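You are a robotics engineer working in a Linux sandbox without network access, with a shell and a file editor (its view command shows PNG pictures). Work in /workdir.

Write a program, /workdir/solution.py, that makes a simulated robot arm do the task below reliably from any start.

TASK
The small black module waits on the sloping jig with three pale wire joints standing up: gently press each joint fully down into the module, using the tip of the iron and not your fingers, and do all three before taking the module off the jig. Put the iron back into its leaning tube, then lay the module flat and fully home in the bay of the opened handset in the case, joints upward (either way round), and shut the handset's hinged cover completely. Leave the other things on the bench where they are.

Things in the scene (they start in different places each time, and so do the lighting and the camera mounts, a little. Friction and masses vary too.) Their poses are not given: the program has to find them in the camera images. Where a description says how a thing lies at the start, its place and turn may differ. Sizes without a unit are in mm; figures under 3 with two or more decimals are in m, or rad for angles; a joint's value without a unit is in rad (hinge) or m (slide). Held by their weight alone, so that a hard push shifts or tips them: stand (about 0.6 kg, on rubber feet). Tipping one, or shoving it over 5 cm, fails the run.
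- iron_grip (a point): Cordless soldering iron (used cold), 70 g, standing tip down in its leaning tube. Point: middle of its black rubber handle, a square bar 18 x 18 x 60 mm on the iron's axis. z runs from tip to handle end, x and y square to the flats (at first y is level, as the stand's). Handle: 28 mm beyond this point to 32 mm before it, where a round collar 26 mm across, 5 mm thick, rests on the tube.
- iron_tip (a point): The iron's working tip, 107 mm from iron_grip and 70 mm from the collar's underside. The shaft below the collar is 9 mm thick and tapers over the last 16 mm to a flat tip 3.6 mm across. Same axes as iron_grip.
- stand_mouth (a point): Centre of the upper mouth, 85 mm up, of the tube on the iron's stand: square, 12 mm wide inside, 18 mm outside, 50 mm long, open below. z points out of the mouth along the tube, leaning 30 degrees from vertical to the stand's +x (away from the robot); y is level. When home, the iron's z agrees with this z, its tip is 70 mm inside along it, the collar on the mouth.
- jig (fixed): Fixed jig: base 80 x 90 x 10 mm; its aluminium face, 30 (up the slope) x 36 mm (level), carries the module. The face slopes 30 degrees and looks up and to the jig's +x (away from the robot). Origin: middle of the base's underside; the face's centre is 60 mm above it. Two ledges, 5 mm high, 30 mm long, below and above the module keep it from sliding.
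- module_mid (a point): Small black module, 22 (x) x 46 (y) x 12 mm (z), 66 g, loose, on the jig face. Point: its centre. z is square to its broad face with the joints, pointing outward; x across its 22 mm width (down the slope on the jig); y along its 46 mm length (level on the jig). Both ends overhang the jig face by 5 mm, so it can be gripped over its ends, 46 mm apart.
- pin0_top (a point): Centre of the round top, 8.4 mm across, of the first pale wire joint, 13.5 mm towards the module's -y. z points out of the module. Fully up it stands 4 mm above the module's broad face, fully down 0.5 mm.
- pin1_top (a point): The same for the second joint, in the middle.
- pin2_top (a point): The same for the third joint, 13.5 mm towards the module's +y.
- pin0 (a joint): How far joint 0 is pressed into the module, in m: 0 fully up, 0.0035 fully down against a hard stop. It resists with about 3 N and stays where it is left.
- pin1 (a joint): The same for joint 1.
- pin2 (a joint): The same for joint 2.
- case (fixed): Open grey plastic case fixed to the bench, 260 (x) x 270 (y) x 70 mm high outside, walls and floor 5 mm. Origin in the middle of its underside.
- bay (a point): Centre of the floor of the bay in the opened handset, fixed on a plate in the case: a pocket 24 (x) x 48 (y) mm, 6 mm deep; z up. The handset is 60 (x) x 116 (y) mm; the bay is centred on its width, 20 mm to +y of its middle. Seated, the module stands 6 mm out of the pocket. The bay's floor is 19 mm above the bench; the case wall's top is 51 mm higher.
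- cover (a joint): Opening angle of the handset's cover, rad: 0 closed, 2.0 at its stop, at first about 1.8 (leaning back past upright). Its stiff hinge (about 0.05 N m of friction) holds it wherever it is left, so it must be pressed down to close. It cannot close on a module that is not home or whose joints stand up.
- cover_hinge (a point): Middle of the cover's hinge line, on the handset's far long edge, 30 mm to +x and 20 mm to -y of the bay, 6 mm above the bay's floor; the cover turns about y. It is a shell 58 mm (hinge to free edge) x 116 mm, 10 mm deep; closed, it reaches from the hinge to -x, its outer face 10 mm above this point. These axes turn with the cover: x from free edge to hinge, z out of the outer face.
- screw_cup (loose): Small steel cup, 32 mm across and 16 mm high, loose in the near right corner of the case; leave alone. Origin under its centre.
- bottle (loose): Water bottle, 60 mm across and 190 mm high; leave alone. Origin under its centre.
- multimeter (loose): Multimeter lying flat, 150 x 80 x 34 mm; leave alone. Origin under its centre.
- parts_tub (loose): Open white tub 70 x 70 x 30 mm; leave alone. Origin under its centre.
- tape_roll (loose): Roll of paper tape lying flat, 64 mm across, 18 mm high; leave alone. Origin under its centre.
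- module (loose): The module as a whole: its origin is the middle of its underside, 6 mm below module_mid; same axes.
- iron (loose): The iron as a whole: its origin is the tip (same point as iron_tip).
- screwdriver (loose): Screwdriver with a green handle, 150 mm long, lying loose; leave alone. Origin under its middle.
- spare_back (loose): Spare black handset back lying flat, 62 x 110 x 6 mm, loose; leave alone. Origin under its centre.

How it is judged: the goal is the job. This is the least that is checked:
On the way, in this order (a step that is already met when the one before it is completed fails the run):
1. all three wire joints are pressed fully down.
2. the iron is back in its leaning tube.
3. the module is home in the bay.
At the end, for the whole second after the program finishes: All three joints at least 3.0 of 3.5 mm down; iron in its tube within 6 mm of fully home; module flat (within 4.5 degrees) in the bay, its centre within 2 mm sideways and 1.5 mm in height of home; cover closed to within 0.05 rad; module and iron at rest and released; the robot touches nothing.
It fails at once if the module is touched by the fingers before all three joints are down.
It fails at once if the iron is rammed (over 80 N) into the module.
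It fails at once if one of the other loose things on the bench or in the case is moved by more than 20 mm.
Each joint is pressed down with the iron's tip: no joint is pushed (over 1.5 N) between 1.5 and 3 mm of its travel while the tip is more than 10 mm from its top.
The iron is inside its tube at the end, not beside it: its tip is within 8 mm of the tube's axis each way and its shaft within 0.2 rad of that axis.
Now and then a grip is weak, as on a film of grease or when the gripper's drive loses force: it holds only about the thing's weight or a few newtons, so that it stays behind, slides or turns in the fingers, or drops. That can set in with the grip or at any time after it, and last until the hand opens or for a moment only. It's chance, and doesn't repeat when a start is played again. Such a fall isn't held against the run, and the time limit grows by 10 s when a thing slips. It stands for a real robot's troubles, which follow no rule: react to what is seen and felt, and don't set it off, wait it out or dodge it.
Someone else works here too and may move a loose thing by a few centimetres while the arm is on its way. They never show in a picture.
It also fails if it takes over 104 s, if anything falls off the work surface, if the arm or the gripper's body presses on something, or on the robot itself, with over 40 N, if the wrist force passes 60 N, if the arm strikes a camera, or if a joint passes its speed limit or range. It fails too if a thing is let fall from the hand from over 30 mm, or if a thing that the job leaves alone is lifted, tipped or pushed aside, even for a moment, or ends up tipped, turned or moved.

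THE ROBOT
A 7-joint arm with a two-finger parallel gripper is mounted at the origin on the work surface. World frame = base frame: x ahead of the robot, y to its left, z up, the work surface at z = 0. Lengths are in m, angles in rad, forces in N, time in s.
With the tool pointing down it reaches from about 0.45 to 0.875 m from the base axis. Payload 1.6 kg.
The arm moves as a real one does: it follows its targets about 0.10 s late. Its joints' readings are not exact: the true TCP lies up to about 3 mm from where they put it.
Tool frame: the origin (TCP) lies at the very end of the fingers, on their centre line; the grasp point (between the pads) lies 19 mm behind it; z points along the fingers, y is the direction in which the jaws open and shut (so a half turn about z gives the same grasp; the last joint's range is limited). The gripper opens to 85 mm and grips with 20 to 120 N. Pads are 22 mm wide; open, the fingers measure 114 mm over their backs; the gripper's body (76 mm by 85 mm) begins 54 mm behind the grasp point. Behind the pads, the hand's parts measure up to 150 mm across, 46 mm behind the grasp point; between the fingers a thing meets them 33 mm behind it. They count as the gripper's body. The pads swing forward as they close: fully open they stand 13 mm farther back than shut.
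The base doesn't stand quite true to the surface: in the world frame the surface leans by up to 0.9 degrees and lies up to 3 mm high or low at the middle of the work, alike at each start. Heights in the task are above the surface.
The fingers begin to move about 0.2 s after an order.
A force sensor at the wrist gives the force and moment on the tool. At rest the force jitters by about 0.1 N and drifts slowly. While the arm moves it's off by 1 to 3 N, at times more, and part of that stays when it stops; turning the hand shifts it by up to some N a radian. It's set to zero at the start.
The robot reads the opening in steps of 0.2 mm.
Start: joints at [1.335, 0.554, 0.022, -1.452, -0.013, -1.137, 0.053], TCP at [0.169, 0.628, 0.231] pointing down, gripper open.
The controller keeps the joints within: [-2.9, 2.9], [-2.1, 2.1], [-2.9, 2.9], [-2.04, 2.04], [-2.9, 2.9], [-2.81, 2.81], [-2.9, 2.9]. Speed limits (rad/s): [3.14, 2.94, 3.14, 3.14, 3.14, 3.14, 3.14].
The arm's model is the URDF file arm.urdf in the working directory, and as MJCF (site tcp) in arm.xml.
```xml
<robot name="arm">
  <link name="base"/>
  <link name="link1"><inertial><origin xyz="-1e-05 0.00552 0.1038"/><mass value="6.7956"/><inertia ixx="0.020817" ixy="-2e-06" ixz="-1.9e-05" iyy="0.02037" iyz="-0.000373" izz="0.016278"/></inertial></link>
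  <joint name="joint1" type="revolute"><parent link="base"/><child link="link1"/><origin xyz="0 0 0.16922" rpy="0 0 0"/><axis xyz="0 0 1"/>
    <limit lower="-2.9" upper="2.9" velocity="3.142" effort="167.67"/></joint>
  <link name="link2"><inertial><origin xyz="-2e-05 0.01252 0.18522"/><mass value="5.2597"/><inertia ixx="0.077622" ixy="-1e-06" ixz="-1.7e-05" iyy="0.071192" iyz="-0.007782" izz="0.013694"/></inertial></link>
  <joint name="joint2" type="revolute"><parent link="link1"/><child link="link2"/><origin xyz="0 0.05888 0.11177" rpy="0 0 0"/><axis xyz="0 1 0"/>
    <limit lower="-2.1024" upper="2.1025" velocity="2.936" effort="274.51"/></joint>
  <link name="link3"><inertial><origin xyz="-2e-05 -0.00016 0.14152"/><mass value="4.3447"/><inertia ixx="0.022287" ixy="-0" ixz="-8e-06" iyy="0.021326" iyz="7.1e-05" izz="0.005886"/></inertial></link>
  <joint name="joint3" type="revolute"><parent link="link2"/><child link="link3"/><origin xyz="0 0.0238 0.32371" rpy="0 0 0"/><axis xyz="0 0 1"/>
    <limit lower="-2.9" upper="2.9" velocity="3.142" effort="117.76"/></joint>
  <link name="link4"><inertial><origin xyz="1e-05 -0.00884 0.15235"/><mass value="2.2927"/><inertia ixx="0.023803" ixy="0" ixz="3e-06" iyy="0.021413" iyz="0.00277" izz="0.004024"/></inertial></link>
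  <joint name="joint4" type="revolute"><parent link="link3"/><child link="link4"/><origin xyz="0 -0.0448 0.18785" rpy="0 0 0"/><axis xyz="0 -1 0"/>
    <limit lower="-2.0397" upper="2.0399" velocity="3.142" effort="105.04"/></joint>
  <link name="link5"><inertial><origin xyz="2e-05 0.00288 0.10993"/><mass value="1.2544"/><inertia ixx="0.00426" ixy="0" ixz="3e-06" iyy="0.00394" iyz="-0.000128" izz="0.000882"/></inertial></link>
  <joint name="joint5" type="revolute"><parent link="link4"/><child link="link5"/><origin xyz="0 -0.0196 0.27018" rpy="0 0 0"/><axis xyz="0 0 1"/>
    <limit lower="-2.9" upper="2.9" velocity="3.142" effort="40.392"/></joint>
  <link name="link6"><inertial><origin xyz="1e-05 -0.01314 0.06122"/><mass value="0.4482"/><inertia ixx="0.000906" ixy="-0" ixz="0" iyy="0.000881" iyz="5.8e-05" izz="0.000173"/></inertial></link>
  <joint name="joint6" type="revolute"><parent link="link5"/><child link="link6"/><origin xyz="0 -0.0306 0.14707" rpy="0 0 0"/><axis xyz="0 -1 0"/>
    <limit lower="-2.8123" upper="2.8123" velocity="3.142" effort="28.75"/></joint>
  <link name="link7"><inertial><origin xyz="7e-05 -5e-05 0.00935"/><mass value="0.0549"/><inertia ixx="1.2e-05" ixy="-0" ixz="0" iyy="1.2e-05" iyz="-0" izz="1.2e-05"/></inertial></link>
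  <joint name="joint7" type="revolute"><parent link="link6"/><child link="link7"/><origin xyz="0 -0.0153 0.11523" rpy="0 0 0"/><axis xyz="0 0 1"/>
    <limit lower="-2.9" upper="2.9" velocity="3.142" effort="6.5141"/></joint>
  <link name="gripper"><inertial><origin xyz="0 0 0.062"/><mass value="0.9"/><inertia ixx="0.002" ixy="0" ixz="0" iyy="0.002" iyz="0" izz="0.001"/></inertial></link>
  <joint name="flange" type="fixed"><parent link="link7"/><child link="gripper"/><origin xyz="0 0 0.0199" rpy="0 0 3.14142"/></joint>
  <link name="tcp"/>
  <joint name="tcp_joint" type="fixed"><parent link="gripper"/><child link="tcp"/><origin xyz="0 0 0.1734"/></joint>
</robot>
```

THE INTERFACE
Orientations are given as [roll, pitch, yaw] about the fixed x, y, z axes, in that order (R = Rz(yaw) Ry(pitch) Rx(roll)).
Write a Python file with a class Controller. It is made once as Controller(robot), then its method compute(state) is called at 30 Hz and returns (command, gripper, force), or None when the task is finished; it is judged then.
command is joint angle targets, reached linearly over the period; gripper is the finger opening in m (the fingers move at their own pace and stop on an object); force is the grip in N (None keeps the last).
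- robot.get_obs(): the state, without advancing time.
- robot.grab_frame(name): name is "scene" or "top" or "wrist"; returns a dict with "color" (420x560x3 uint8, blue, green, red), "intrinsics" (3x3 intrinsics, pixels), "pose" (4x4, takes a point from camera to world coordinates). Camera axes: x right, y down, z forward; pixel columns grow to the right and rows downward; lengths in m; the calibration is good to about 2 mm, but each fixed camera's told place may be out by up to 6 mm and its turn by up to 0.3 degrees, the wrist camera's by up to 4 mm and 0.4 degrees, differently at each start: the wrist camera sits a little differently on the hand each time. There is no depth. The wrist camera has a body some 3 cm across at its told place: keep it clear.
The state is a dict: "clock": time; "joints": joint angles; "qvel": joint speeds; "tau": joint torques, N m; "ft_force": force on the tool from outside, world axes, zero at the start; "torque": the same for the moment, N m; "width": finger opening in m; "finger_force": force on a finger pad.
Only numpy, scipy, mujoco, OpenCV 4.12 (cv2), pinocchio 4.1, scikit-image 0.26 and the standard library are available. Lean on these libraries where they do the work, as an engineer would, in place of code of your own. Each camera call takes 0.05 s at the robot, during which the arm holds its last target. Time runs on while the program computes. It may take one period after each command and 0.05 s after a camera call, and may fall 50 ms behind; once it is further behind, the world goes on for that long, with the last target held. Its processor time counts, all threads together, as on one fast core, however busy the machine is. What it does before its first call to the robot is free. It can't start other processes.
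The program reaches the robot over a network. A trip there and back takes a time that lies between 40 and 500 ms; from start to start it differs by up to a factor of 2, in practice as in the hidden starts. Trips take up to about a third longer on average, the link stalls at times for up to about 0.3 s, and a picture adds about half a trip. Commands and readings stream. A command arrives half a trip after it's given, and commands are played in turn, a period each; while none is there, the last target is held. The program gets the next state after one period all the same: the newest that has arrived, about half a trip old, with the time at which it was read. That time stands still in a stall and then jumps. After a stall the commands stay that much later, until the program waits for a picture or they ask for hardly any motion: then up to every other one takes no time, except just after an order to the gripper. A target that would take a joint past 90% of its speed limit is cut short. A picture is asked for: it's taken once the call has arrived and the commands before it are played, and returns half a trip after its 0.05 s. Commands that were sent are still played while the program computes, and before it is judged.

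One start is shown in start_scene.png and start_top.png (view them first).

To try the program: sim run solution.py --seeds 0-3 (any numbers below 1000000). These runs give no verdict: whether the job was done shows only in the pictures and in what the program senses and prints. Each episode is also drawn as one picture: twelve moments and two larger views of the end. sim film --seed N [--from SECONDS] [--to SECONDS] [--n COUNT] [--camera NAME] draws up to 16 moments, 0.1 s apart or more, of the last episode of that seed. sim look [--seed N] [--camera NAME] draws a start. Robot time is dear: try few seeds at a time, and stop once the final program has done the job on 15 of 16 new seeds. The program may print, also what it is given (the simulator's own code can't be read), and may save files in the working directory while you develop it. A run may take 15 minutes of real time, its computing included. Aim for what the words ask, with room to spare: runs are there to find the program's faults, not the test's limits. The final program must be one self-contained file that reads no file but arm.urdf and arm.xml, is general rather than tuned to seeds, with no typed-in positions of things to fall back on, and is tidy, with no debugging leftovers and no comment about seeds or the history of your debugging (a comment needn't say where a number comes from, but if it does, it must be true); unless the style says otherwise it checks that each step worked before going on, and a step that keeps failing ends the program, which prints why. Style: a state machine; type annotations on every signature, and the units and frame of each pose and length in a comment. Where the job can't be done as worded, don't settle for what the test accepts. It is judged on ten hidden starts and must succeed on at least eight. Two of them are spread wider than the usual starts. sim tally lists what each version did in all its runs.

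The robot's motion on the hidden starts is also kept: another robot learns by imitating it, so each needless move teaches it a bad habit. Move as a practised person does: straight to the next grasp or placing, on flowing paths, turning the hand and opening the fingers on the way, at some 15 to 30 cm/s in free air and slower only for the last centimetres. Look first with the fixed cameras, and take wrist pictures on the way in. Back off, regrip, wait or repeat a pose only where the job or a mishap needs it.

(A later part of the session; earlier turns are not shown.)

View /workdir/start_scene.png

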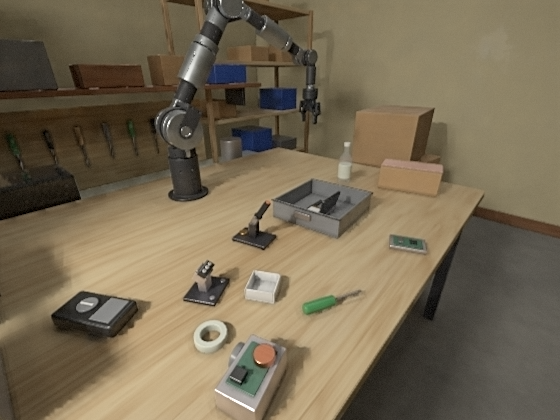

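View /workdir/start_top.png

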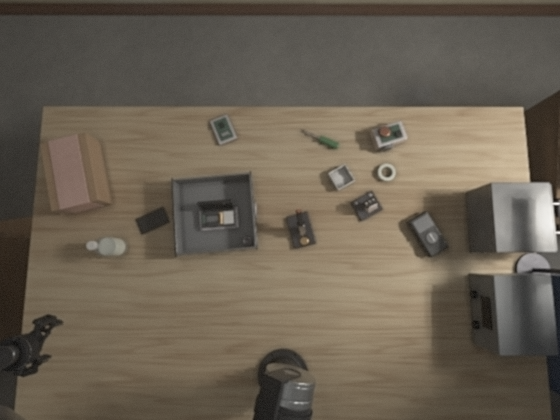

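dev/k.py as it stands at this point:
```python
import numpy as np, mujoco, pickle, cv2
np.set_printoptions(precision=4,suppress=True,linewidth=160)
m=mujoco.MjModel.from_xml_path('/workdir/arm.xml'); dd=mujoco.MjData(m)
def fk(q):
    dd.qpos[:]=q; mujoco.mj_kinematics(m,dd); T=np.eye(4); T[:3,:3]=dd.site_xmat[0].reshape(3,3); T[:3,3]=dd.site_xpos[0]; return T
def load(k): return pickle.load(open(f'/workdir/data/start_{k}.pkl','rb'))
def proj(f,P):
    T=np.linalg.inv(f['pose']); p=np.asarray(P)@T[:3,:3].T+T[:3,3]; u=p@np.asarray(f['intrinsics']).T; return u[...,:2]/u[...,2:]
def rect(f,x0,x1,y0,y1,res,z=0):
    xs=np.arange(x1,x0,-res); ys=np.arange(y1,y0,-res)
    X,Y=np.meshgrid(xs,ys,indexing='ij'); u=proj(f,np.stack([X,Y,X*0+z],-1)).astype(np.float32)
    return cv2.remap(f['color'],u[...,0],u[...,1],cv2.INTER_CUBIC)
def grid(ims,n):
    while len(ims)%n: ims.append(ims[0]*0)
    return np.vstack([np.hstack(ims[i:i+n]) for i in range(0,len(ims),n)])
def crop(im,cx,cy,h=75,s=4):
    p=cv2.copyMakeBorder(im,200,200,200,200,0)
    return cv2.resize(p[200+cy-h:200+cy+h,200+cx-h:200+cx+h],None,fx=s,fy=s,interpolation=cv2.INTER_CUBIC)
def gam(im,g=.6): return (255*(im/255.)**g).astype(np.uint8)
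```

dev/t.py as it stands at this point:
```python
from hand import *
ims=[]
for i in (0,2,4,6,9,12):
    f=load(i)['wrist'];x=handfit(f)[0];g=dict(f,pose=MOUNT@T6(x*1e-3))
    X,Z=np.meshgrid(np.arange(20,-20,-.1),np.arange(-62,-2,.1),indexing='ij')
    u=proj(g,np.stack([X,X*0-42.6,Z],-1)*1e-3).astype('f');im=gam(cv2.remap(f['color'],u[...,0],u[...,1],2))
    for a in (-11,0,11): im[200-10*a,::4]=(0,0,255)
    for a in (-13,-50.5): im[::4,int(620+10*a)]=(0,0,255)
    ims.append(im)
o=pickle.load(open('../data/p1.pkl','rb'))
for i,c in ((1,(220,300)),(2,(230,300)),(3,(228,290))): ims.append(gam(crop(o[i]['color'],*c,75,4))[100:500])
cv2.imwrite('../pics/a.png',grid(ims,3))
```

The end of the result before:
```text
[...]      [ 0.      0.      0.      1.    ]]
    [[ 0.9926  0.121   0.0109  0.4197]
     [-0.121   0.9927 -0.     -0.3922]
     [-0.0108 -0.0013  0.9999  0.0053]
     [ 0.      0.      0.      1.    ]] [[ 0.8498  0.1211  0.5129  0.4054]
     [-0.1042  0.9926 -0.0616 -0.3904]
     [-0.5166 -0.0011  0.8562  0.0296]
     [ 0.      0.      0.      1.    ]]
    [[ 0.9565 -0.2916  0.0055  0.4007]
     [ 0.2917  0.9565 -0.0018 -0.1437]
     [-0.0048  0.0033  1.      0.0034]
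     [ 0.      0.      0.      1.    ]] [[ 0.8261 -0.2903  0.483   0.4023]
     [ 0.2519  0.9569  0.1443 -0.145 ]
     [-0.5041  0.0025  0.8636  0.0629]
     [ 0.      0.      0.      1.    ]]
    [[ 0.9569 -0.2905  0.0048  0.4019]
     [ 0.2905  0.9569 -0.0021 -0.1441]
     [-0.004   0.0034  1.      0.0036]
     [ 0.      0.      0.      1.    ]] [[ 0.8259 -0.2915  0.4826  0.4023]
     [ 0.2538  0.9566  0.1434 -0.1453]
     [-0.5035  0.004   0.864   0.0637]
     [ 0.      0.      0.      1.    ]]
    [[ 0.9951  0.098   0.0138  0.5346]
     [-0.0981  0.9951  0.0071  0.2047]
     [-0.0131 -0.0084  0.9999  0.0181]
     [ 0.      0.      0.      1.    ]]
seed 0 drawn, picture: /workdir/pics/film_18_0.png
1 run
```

```bash
cd /workdir/dev; python -c "
from k import *
log,fr=pickle.load(open('../data/x2.pkl','rb'))
ims=[]
for i,(tag,n,f,cam,st) in enumerate(fr):
  if i<3: continue
  im=gam(crop(f['color'],245,235,75,3),.75);cv2.putText(im,f'{i} {tag}',(5,20),0,.7,(0,0,255),2);ims.append(im)
cv2.imwrite('../pics/a.png',grid(ims,5))
for tag in ('p0','p2','ins','seat'):
  L=[l for l in log if l[0]==tag];T0=fk(L[0][2][0]);f0=L[0][1]['ft_force'];print(tag,f0)
  for _,st,c in L[::2 if tag!='ins' else 4]:
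    a=(np.linalg.inv(T0)@fk(c[0]))[:3,3]*1e3;b=(np.linalg.inv(T0)@fk(st['joints']))[:3,3]*1e3
    print('%.2f %.2f'%(st['clock'],a[2]),b.round(2),((st['ft_force']-f0)@T0[:3,:3]).round(1),round(st['width']*1e3,1),round(st['finger_force']))
"
```

View /workdir/pics/a.png

```text
p0 [ 1.5984 -1.8125 -1.9736]
16.34 0.00 [ 0.06  0.05 -0.03] [0. 0. 0.] 17.2 58
16.74 0.11 [0.01 0.02 0.04] [-0.1 -0.  -0.1] 17.2 58
16.82 0.35 [0.01 0.02 0.05] [ 0.  -0.1 -0.1] 17.2 58
16.89 0.68 [0.01 0.02 0.05] [ 0. -0. -0.] 17.2 58
16.95 1.01 [-0.    0.01  0.06] [-0.  -0.  -0.1] 17.2 58
17.01 1.35 [-0.   -0.    0.13] [-0.   0.1 -0.1] 17.2 58
17.09 1.68 [ 0.04 -0.04  0.32] [-0.1 -0.  -0.3] 17.2 58
17.15 2.01 [ 0.04 -0.1   0.52] [-0.2 -0.1 -0.1] 17.2 58
17.22 2.35 [ 0.01 -0.06  0.74] [ 0. -0. -0.] 17.2 58
17.29 2.68 [-0.06 -0.01  1.05] [-0.2  0.1 -0. ] 17.2 58
17.35 3.01 [-0.05 -0.03  1.36] [0.  0.1 0.1] 17.2 58
17.42 3.35 [ 0.   -0.1   1.75] [0.  0.  0.3] 17.2 58
17.48 3.68 [ 0.03 -0.13  2.13] [ 0.2 -0.   0.2] 17.2 58
17.56 4.01 [-0.   -0.05  2.56] [-0.  -0.   0.4] 17.2 58
17.62 4.35 [-0.01  0.    2.88] [ 0.1 -0.1  0.2] 17.2 58
17.69 4.68 [-0.06  0.05  3.27] [-0.1 -0.1  0.2] 17.2 58
17.75 5.01 [-0.07  0.07  3.58] [-0.1 -0.1  0.2] 17.2 58
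17.80 5.35 [-0.07  0.09  3.83] [-0.1 -0.2 -0.1] 17.2 58
17.88 5.68 [-0.08  0.1   4.25] [-0.  -0.2  0. ] 17.2 58
17.94 6.01 [-0.08  0.1   4.55] [-0.1 -0.2 -0.1] 17.2 58
18.02 6.35 [-0.08  0.1   4.97] [-0.1 -0.  -0.1] 17.2 58
18.09 6.68 [-0.08  0.1   5.29] [-0.3 -0.  -0.1] 17.2 58
18.16 7.01 [-0.09  0.1   5.63] [-0. -0. -0.] 17.2 58
18.23 7.35 [-0.08  0.1   5.95] [-0.2  0.2  0.1] 17.2 58
18.28 7.68 [-0.08  0.08  6.26] [ 0.2  0.1 -0.1] 17.2 58
18.36 8.01 [-0.07  0.09  6.63] [-0.1  0.1 -0.2] 17.2 58
18.43 8.35 [-0.08  0.09  6.96] [-0.2 -0.  -0.2] 17.2 58
18.47 8.68 [-0.08  0.1   7.17] [0.1 0.1 0.1] 17.2 58
18.55 9.01 [-0.07  0.09  7.59] [-0.2 -0.  -0.2] 17.2 58
18.61 9.35 [-0.07  0.1   7.87] [-0.2 -0.  -0.1] 17.2 58
18.69 9.68 [-0.04  0.14  8.1 ] [-0.3 -0.4 -2.7] 17.2 59
18.75 10.01 [0.   0.16 8.2 ] [-0.5 -0.5 -4.2] 17.2 59
18.80 10.35 [0.02 0.18 8.31] [-0.6 -0.8 -5.6] 17.2 59
18.89 10.51 [0.07 0.23 8.48] [-1.  -0.9 -8.5] 17.2 59
18.96 10.51 [0.1  0.27 8.58] [ -1.3  -1.  -10. ] 17.2 60
19.00 10.51 [0.13 0.28 8.64] [ -1.5  -0.9 -10.8] 17.2 60
19.09 10.51 [0.16 0.34 8.78] [ -1.7  -1.2 -12.8] 17.2 60
19.16 10.51 [0.17 0.35 8.84] [ -1.8  -1.4 -13.3] 17.2 60
19.22 10.51 [0.18 0.34 8.84] [ -1.7  -1.5 -13.4] 17.2 60
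19.29 10.51 [0.18 0.35 8.86] [ -1.8  -1.4 -13.3] 17.2 60
19.36 10.51 [0.17 0.36 8.86] [ -1.8  -1.5 -13.2] 17.2 60
19.43 10.51 [0.17 0.36 8.86] [ -1.8  -1.5 -13.4] 17.2 60
19.48 10.48 [0.19 0.36 8.85] [ -1.7  -1.5 -13.2] 17.2 60
19.84 9.97 [0.18 0.35 8.86] [ -1.7  -1.5 -13.4] 17.2 60
19.90 8.30 [0.18 0.35 8.85] [ -1.8  -1.5 -13.3] 17.2 60
19.98 5.51 [0.18 0.35 8.87] [ -1.8  -1.4 -13.3] 17.2 60
20.04 2.62 [0.18 0.35 8.86] [ -1.9  -1.5 -13.5] 17.2 60
20.11 0.76 [0.17 0.35 8.85] [ -1.5  -1.2 -12.8] 17.2 60
20.17 0.09 [-0.04  0.38  8.53] [-0.3 -1.1 -4.8] 17.2 59
20.24 0.02 [-0.42  0.59  7.44] [-0.2 -0.1  0.4] 17.2 58
p2 [ 1.6982 -1.9623 -1.6799]
26.11 0.00 [ 0.06 -0.11 -0.17] [0. 0. 0.] 17.2 58
26.48 0.17 [ 0.07 -0.14 -0.13] [ 0.  -0.1  0.2] 17.2 58
26.55 0.61 [ 0.08 -0.15 -0.13] [0.1 0.  0.3] 17.2 58
26.62 1.20 [ 0.08 -0.15 -0.12] [ 0.  -0.1  0.3] 17.2 58
26.68 1.80 [ 0.09 -0.15 -0.11] [-0.  -0.2  0.2] 17.2 58
26.75 2.40 [ 0.1  -0.17 -0.02] [-0.   0.   0.2] 17.2 58
26.82 3.00 [ 0.11 -0.22  0.22] [-0.1 -0.   0.2] 17.2 58
26.88 3.60 [ 0.11 -0.31  0.63] [-0.1 -0.2  0.3] 17.2 58
26.92 4.20 [ 0.1  -0.36  0.85] [ 0.1 -0.2  0.3] 17.2 58
26.92 4.80 [ 0.1  -0.36  0.85] [ 0.1 -0.2  0.3] 17.2 58
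26.92 5.40 [ 0.1  -0.36  0.85] [ 0.1 -0.2  0.3] 17.2 58
27.14 6.00 [ 0.17 -0.72  2.47] [0.2 0.  0.4] 17.2 58
27.23 6.60 [ 0.24 -0.7   2.69] [ 0.1 -0.3  0.2] 17.2 58
27.29 7.20 [ 0.26 -0.57  2.88] [ 0.3 -0.2  0.2] 17.2 58
27.35 7.80 [ 0.25 -0.51  3.31] [ 0.3 -0.2  0.4] 17.2 58
27.42 8.40 [ 0.18 -0.48  3.98] [-0.  -0.2  0.1] 17.2 58
27.48 9.00 [ 0.15 -0.47  4.58] [-0.1 -0.6  0.2] 17.2 58
27.56 9.60 [ 0.09 -0.27  5.37] [ 0.1 -0.2  0.3] 17.2 58
27.62 10.20 [ 0.06 -0.2   5.98] [-0.1 -0.2  0. ] 17.2 58
27.68 10.80 [ 0.06 -0.18  6.43] [ 0.1 -0.4  0.4] 17.2 58
27.75 11.40 [ 0.05 -0.13  7.1 ] [-0.1 -0.2  0.2] 17.2 58
27.82 12.00 [ 0.05 -0.1   7.69] [ 0.1 -0.2  0.1] 17.2 58
27.88 12.60 [ 0.06 -0.1   8.25] [-0.  -0.4 -1.4] 17.2 59
27.95 13.20 [ 0.15 -0.04  8.48] [-0.6 -0.9 -5.2] 17.2 59
28.02 13.50 [ 0.23 -0.01  8.71] [-1.  -1.6 -8.9] 17.2 60
28.08 13.50 [0.28 0.03 8.85] [ -1.2  -1.8 -11.6] 17.2 60
28.15 13.50 [0.36 0.06 9.03] [ -1.6  -2.3 -14.3] 17.2 60
28.23 13.50 [0.42 0.08 9.22] [ -2.4  -2.9 -17.8] 17.2 61
28.28 13.50 [0.49 0.11 9.36] [ -2.9  -3.3 -20.4] 17.2 61
28.35 13.50 [0.55 0.15 9.53] [ -3.1  -3.6 -23.4] 17.2 61
28.42 13.50 [0.63 0.17 9.69] [ -3.7  -4.2 -26.3] 17.2 62
28.42 13.50 [0.63 0.17 9.69] [ -3.7  -4.2 -26.3] 17.2 62
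28.42 13.50 [0.63 0.17 9.69] [ -3.7  -4.2 -26.3] 17.2 62
28.42 13.47 [0.63 0.17 9.69] [ -3.7  -4.2 -26.3] 17.2 62
29.07 12.96 [0.67 0.19 9.86] [ -3.5  -4.  -26.7] 17.2 62
29.15 11.29 [0.67 0.19 9.85] [ -3.5  -4.  -26.6] 17.2 62
29.22 8.47 [0.66 0.2  9.86] [ -3.4  -4.  -26.5] 17.2 62
29.28 5.20 [0.67 0.2  9.85] [ -3.6  -4.  -26.6] 17.2 62
29.35 2.34 [0.66 0.19 9.85] [ -3.5  -4.  -26. ] 17.2 62
29.41 0.61 [0.44 0.2  9.6 ] [ -2.1  -3.2 -15.6] 17.2 61
29.47 0.05 [0.22 0.38 9.01] [ 0.1 -1.  -3.5] 17.2 59
29.54 0.00 [-0.36  0.59  7.42] [ 0.1 -0.8  0.8] 17.2 58
ins [ 2.2802 -2.5379 -2.0373]
31.82 0.00 [  0.07  -0.72 -10.03] [0. 0. 0.] 17.2 58
32.37 1.74 [-0.1   0.01 -0.36] [-0.7  0.2  0.1] 17.2 58
32.49 6.64 [-0.14  0.11 -0.25] [-0.5  0.   0. ] 17.2 58
32.63 11.97 [0.   0.15 1.51] [-0.3  0.5 -0.4] 17.2 58
32.77 17.31 [0.02 0.08 6.45] [-0.4  0.1 -0.2] 17.2 58
32.89 22.64 [-0.11  0.13 11.37] [-0.2  0.6  0.1] 17.2 58
33.02 27.97 [-0.15  0.17 16.53] [-0.5  0.1  0.2] 17.2 58
33.17 33.31 [-0.02 -0.01 21.92] [-0.1 -0.1 -0.3] 17.2 58
33.30 38.64 [ 0.02 -0.01 27.12] [-0.3 -0.1 -0.1] 17.2 58
33.42 43.97 [ 0.02 -0.03 31.78] [-0.6  0.5  0.1] 17.2 58
33.57 49.31 [ 0.01 -0.   37.78] [-0.3  0.4 -0.1] 17.2 58
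33.70 54.64 [-0.03  0.01 43.02] [-0.5  0.  -0.2] 17.2 58
33.83 59.97 [-0.05  0.   47.87] [-0.2  0.4 -0.7] 17.2 58
33.97 65.30 [-0.14  0.05 53.3 ] [-0.7  0.4 -0. ] 17.2 58
34.09 70.64 [-0.2   0.08 57.99] [-0.5  0.3 -0.3] 17.2 58
34.23 75.95 [-0.13  0.07 63.75] [-0.2  0.6  0.2] 17.2 58
34.37 79.89 [-0.02  0.01 69.51] [-0.4  0.6 -0.3] 17.2 58
34.49 81.31 [ 0.05 -0.01 74.66] [-0.1  0.2 -0.1] 17.2 58
34.63 82.37 [ 0.05 -0.03 79.32] [-0.   0.1  0.2] 17.2 58
34.75 83.44 [ 0.09 -0.01 80.95] [ 0.   0.1 -0.2] 17.2 58
34.89 84.51 [ 0.06  0.   82.01] [-0.2 -0.1  0. ] 17.2 58
35.02 85.57 [ 0.02 -0.02 83.12] [0.2 0.2 0.2] 17.2 58
35.16 86.64 [-0.01 -0.01 84.24] [0.1 0.4 0. ] 17.2 58
35.28 87.71 [ 0.    0.01 84.95] [-1.1 -0.6 -4.9] 17.2 59
35.43 87.71 [ 0.11  0.14 85.11] [ -2.8  -1.7 -13.5] 17.2 60
35.55 87.71 [ 0.17  0.2  85.22] [ -4.2  -2.8 -19.5] 17.2 61
35.68 87.71 [ 0.23  0.24 85.24] [ -4.4  -2.9 -20.1] 17.2 61
35.83 87.71 [ 0.21  0.26 85.25] [ -4.4  -3.1 -20.2] 17.2 61
35.96 87.71 [ 0.2   0.26 85.24] [ -4.4  -3.1 -20.2] 17.2 61
36.10 87.71 [ 0.22  0.25 85.23] [ -4.5  -3.  -20.3] 17.2 61
36.23 87.71 [-0.15  0.02 87.8 ] [-0.7  0.2  0.1] 34.2 0
36.35 87.71 [-0.26  0.11 88.03] [-0.8  0.4 -0.4] 52.7 0
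seat [ 2.1645 -2.7165 -0.6373]
47.79 0.00 [0.01 0.12 0.18] [0. 0. 0.] 44.0 61
47.84 0.16 [-0.01  0.13  0.2 ] [ 0.  -0.1 -0. ] 44.0 61
47.93 0.55 [-0.01  0.13  0.2 ] [ 0.1 -0.  -0.1] 44.0 61
47.99 1.08 [-0.02  0.14  0.2 ] [ 0.1 -0.  -0. ] 44.0 61
48.06 1.61 [-0.02  0.14  0.2 ] [ 0.1  0.1 -0.1] 44.0 61
48.13 2.14 [0.03 0.11 0.21] [ 0.1  0.2 -0.1] 44.0 61
48.20 2.68 [0.18 0.07 0.24] [ 0.2  0.  -0.1] 44.0 61
48.27 3.21 [0.35 0.01 0.31] [-0.1 -0.  -0.2] 44.0 61
48.33 3.74 [ 0.4  -0.02  0.65] [ 0.2  0.1 -0.3] 44.0 61
48.40 4.28 [0.35 0.   1.3 ] [ 0.3 -0.3  0. ] 44.0 61
48.46 4.81 [0.25 0.06 1.96] [ 0.2 -0.   0.2] 44.0 61
48.53 5.34 [0.16 0.11 2.78] [-0.3  0.1 -0. ] 44.0 61
48.59 5.88 [0.12 0.13 3.37] [ 0.   0.3 -0.2] 44.0 61
48.66 6.41 [0.1  0.14 3.97] [ 0.1  0.3 -0. ] 44.0 61
48.73 6.94 [0.08 0.15 4.54] [ 0.3  0.1 -0.1] 44.0 61
48.80 7.48 [0.09 0.14 5.14] [ 0.  -0.2  0.1] 44.0 61
48.87 8.01 [0.09 0.14 5.68] [ 0.2  0.1 -0.1] 44.0 61
48.92 8.54 [0.1  0.14 6.15] [ 0.2  0.1 -0. ] 44.0 61
48.99 9.08 [0.07 0.14 6.65] [-0.7  0.2 -3.8] 44.0 61
49.06 9.08 [0.07 0.14 6.88] [-2.2  0.1 -9.5] 44.0 62
49.12 9.08 [0.07 0.14 7.  ] [ -3.3   0.2 -12.9] 44.0 62
49.20 9.08 [0.07 0.13 7.16] [ -5.1   0.3 -17.6] 44.0 63
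49.25 9.08 [0.05 0.14 7.27] [ -5.9   0.4 -20.5] 44.0 63
49.33 9.08 [0.06 0.13 7.31] [ -6.2   0.5 -21.1] 44.0 63
49.39 9.08 [0.07 0.12 7.32] [ -6.3   0.5 -21.2] 44.0 63
49.47 9.08 [0.07 0.12 7.32] [ -6.2   0.6 -21.3] 44.0 63
49.52 9.08 [0.07 0.13 7.32] [ -6.3   0.6 -21.4] 44.0 63
49.88 9.08 [0.07 0.14 7.32] [ -6.3   0.6 -21.4] 44.0 63
49.94 9.08 [0.06 0.14 7.33] [ -6.3   0.6 -21.2] 44.0 63
50.02 9.08 [0.06 0.13 7.32] [ -6.4   0.7 -21.3] 44.0 63
50.08 9.08 [0.07 0.12 7.32] [ -6.3   0.7 -21.3] 44.0 63
50.15 9.08 [0.06 0.13 7.33] [ -6.4   0.6 -21.2] 44.0 63
50.23 9.08 [ 0.69 -0.21  7.84] [ 0.2 -0.4 -1.2] 51.2 0
50.28 9.08 [ 0.47 -0.07  8.56] [ 0.3  0.1 -0.6] 59.2 0
50.35 9.08 [0.18 0.1  9.13] [ 0.1 -0.  -0.9] 60.0 0
50.42 9.08 [0.1  0.13 9.32] [-0.  -0.  -0.7] 60.0 0
50.48 9.08 [0.1  0.15 9.32] [ 0.1 -0.1 -0.7] 60.0 0
```

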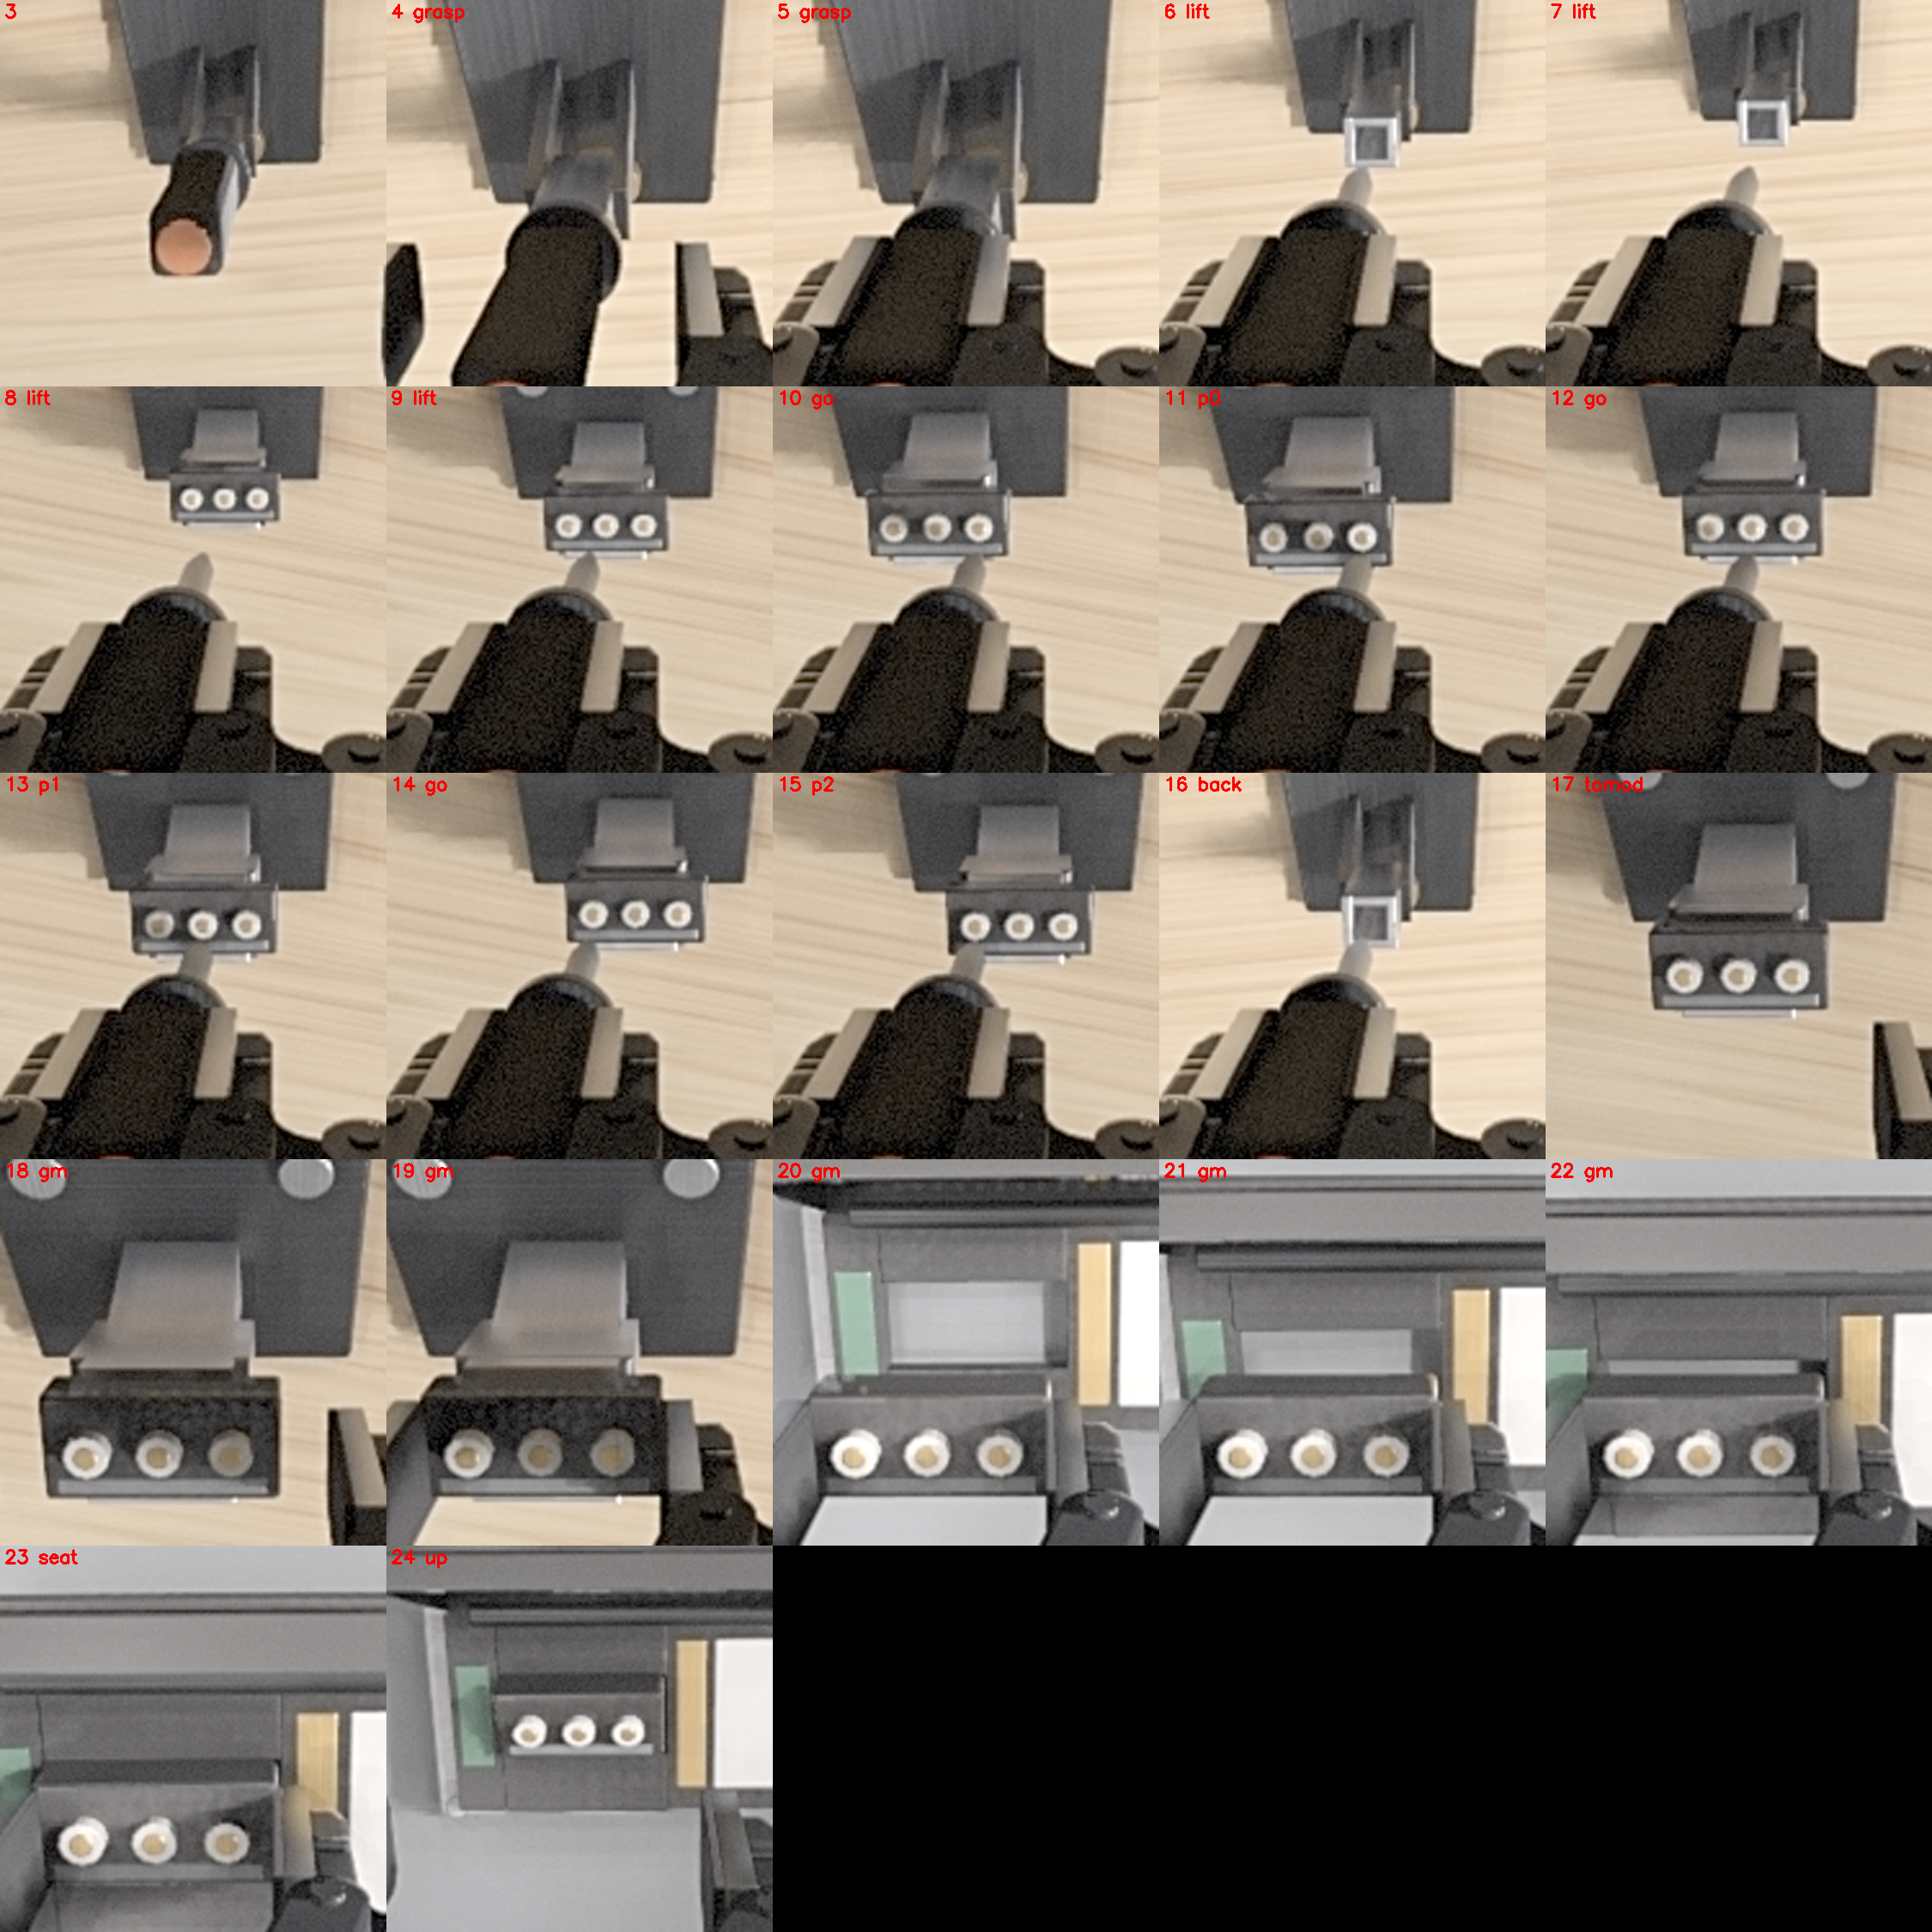

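```bash
cd /workdir/dev; export OMP_NUM_THREADS=1 OPENBLAS_NUM_THREADS=1; cat p1_vision.py p2_edges.py p3_arm.py > lib.py; cat >> k.py <<'E'
def over(v,outs,c=(245,235),h=60,s=5,txt=''):
    im=gam(crop(v.image.astype(np.uint8),*c,h,s),.75)
    for e,col in zip(outs,[(0,0,255),(0,255,0),(255,0,0),(255,0,255)]):
        for a in (v.project(e[:,0])-c+h+.5)*s-.5: cv2.circle(im,tuple(int(t) for t in np.round(a)),1,col,-1)
    cv2.putText(im,txt,(5,20),0,.7,(0,0,255),2);return im
E
cat > t2.py <<'E'
from k import *
from lib import *
log,fr=pickle.load(open('../data/x2.pkl','rb'))
MOUNT=np.mean([np.linalg.inv(fk(load(i)['st']['joints']))@load(i)['wrist']['pose'] for i in range(16)],0)
def V(i): f=fr[i][2];return View(f['color'].astype('f'),np.array(f['intrinsics']),fr[i][3]),f['pose']@np.linalg.inv(MOUNT)
def pr(T): return np.r_[T[:3,3]*1e3,Rotation.from_matrix(T[:3,:3]).as_euler('xyz',degrees=True)].round(2)
ims=[];stand=pose(.42,-.392,0,yaw=-.12)
for i in (3,6,7,16):
    v,T=V(i);s,ir=fit_stand(v,stand,[],i==3);print(i,pr(s))
    mo=np.vstack([rectangle((-6,6),(-6,6),0,DARK)])
    if i>3:
        m=search(v,mo,s@MOUTH,.006,.0005);print('mouth',pr(np.linalg.inv(s)@m),pr(m));
    else: m=s@MOUTH
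    I=T@np.linalg.inv(pose(z=.088)@FACING) if i>3 else ir
    ims.append(over(v,[placed(s,plate(59.5,39.6,(3,11),v.eye(s))),placed(m,mo),placed(I,np.vstack([circle(0,0,0,1.8,DARK),circle(0,0,70,13,DARK),circle(0,0,136,6.7,DARK)]))],(250,200),100,3))
for i in (8,9,11,15,17,18):
    v,T=V(i);j,m=fit_jig(v,pose(.405,-.14,0,yaw=.3),[],PIN_UP);print(i,pr(j),pr(m),pr(np.linalg.inv(j@FACE)@m))
    if i in(9,17):ims.append(over(v,[placed(j,plate(39.6,44.6,(1,10),v.eye(j))),placed(j,circle(28,30,13,6.3,DARK)),placed(m,np.vstack([pin_outline(PIN_UP),rectangle((-11,11),(-23,23),12,DARK)]))],(255,185),75,4))
for i in (20,21,22,23,24):
    v,T=V(i);b=fit_bay(v,pose(.54,.207,.019,yaw=-.1),hand_screens(T,.046)+[carry(T,box((-12,12),(-24,24),(-8,5)))]);print(i,pr(b))
    m=T@np.linalg.inv(pose(z=.012-.0055-.0023)@FACING) if i<24 else b
    m1=search(v,pin_outline(PIN_UP),m,.006,.0005);p,ok=fit(v,lambda p:placed(m1@pose(*p),pin_outline(PIN_UP)),[.003]*3+[.01,.01,.03]);m1=m1@pose(*p);print('  mod',pr(np.linalg.inv(m)@m1),pr(np.linalg.inv(b)@m1))
    if i in(20,23,24):ims.append(over(v,[placed(b,rectangle((-12,12),(-24,24),6,DARK)),placed(m,np.vstack([pin_outline(PIN_UP),rectangle((-11,11),(-23,23),12,DARK)]))],(240,250),60,5))
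cv2.imwrite('../pics/a.png',grid(ims,3))
E
python t2.py
```

View /workdir/pics/a.png

```text
3 [ 419.71 -392.18    5.35   -0.07    0.64   -6.97]
6 [ 419.92 -392.16    5.92   -0.19    0.41   -6.86]
mouth [16.54 -0.5  87.    0.   30.    0.  ] [ 436.94 -394.42   92.8    -0.22   30.41   -6.97]
7 [ 419.79 -391.87    6.17   -0.21    0.41   -6.83]
mouth [16.54 -1.   87.   -0.   30.   -0.  ] [ 436.74 -394.59   93.06   -0.24   30.41   -6.95]
16 [ 419.89 -392.14    5.82   -0.21    0.42   -6.85]
mouth [16.54 -1.   87.   -0.   30.   -0.  ] [ 436.85 -394.86   92.7    -0.25   30.42   -6.97]
8 [ 400.23 -143.57    3.18    0.22    0.17   16.87] [ 401.66 -144.78   62.69    0.29   30.17   17.07] [ 0.97 -1.34 -0.    0.    0.    0.06]
9 [ 400.7  -143.75    3.36    0.17    0.28   16.98] [ 402.25 -145.01   62.88    0.14   30.28   16.96] [ 0.95 -1.48  0.   -0.    0.   -0.1 ]
11 [ 401.03 -143.87    3.19    0.19    0.21   16.86] [ 402.49 -145.16   62.71    0.26   30.21   17.05] [ 0.93 -1.46  0.   -0.    0.    0.07]
15 [ 401.37 -143.99    3.12    0.1     0.04   16.92] [ 402.57 -145.2    62.68    0.11   30.04   16.98] [ 0.88 -1.4   0.   -0.    0.   -0.  ]
17 [ 401.62 -144.12    3.22    0.21    0.19   16.86] [ 403.12 -145.33   62.7     0.37   30.19   17.25] [ 1.02 -1.39 -0.   -0.    0.    0.23]
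18 [ 402.44 -144.3     3.37    0.08    0.1    16.98] [ 404.01 -145.46   62.76    0.7    30.09   18.26] [ 1.23 -1.49 -0.    0.    0.    1.06]
20 [534.54 204.72  18.29  -0.31   0.91  -5.62]
  mod [ 1.43  0.29 -1.03  0.32 -0.31  0.2 ] [-5.71  3.49 50.14  0.66 -1.18 -0.17]
21 [534.6  204.67  18.22  -0.25   0.33  -5.52]
  mod [ 1.52  0.25 -0.91  0.34 -0.26  0.06] [ 0.93  0.29 28.39  0.06  0.25 -0.05]
22 [534.83 204.67  18.36  -0.31   0.47  -5.57]
  mod [ 1.24  0.36 -1.41  0.31 -0.26  0.01] [ 0.97  0.33 10.25  0.11  0.05 -0.05]
23 [534.91 204.6   18.2   -0.15   0.    -5.46]
  mod [ 0.85  0.47 -1.68  0.28 -0.44  0.24] [ 0.6   0.44  2.91 -0.07  0.33  0.08]
24 [534.35 204.74  18.23  -0.4    0.47  -5.43]
  mod [-0.67  0.12  1.16  0.13  0.15  0.15] [-0.67  0.12  1.16  0.13  0.15  0.15]
```

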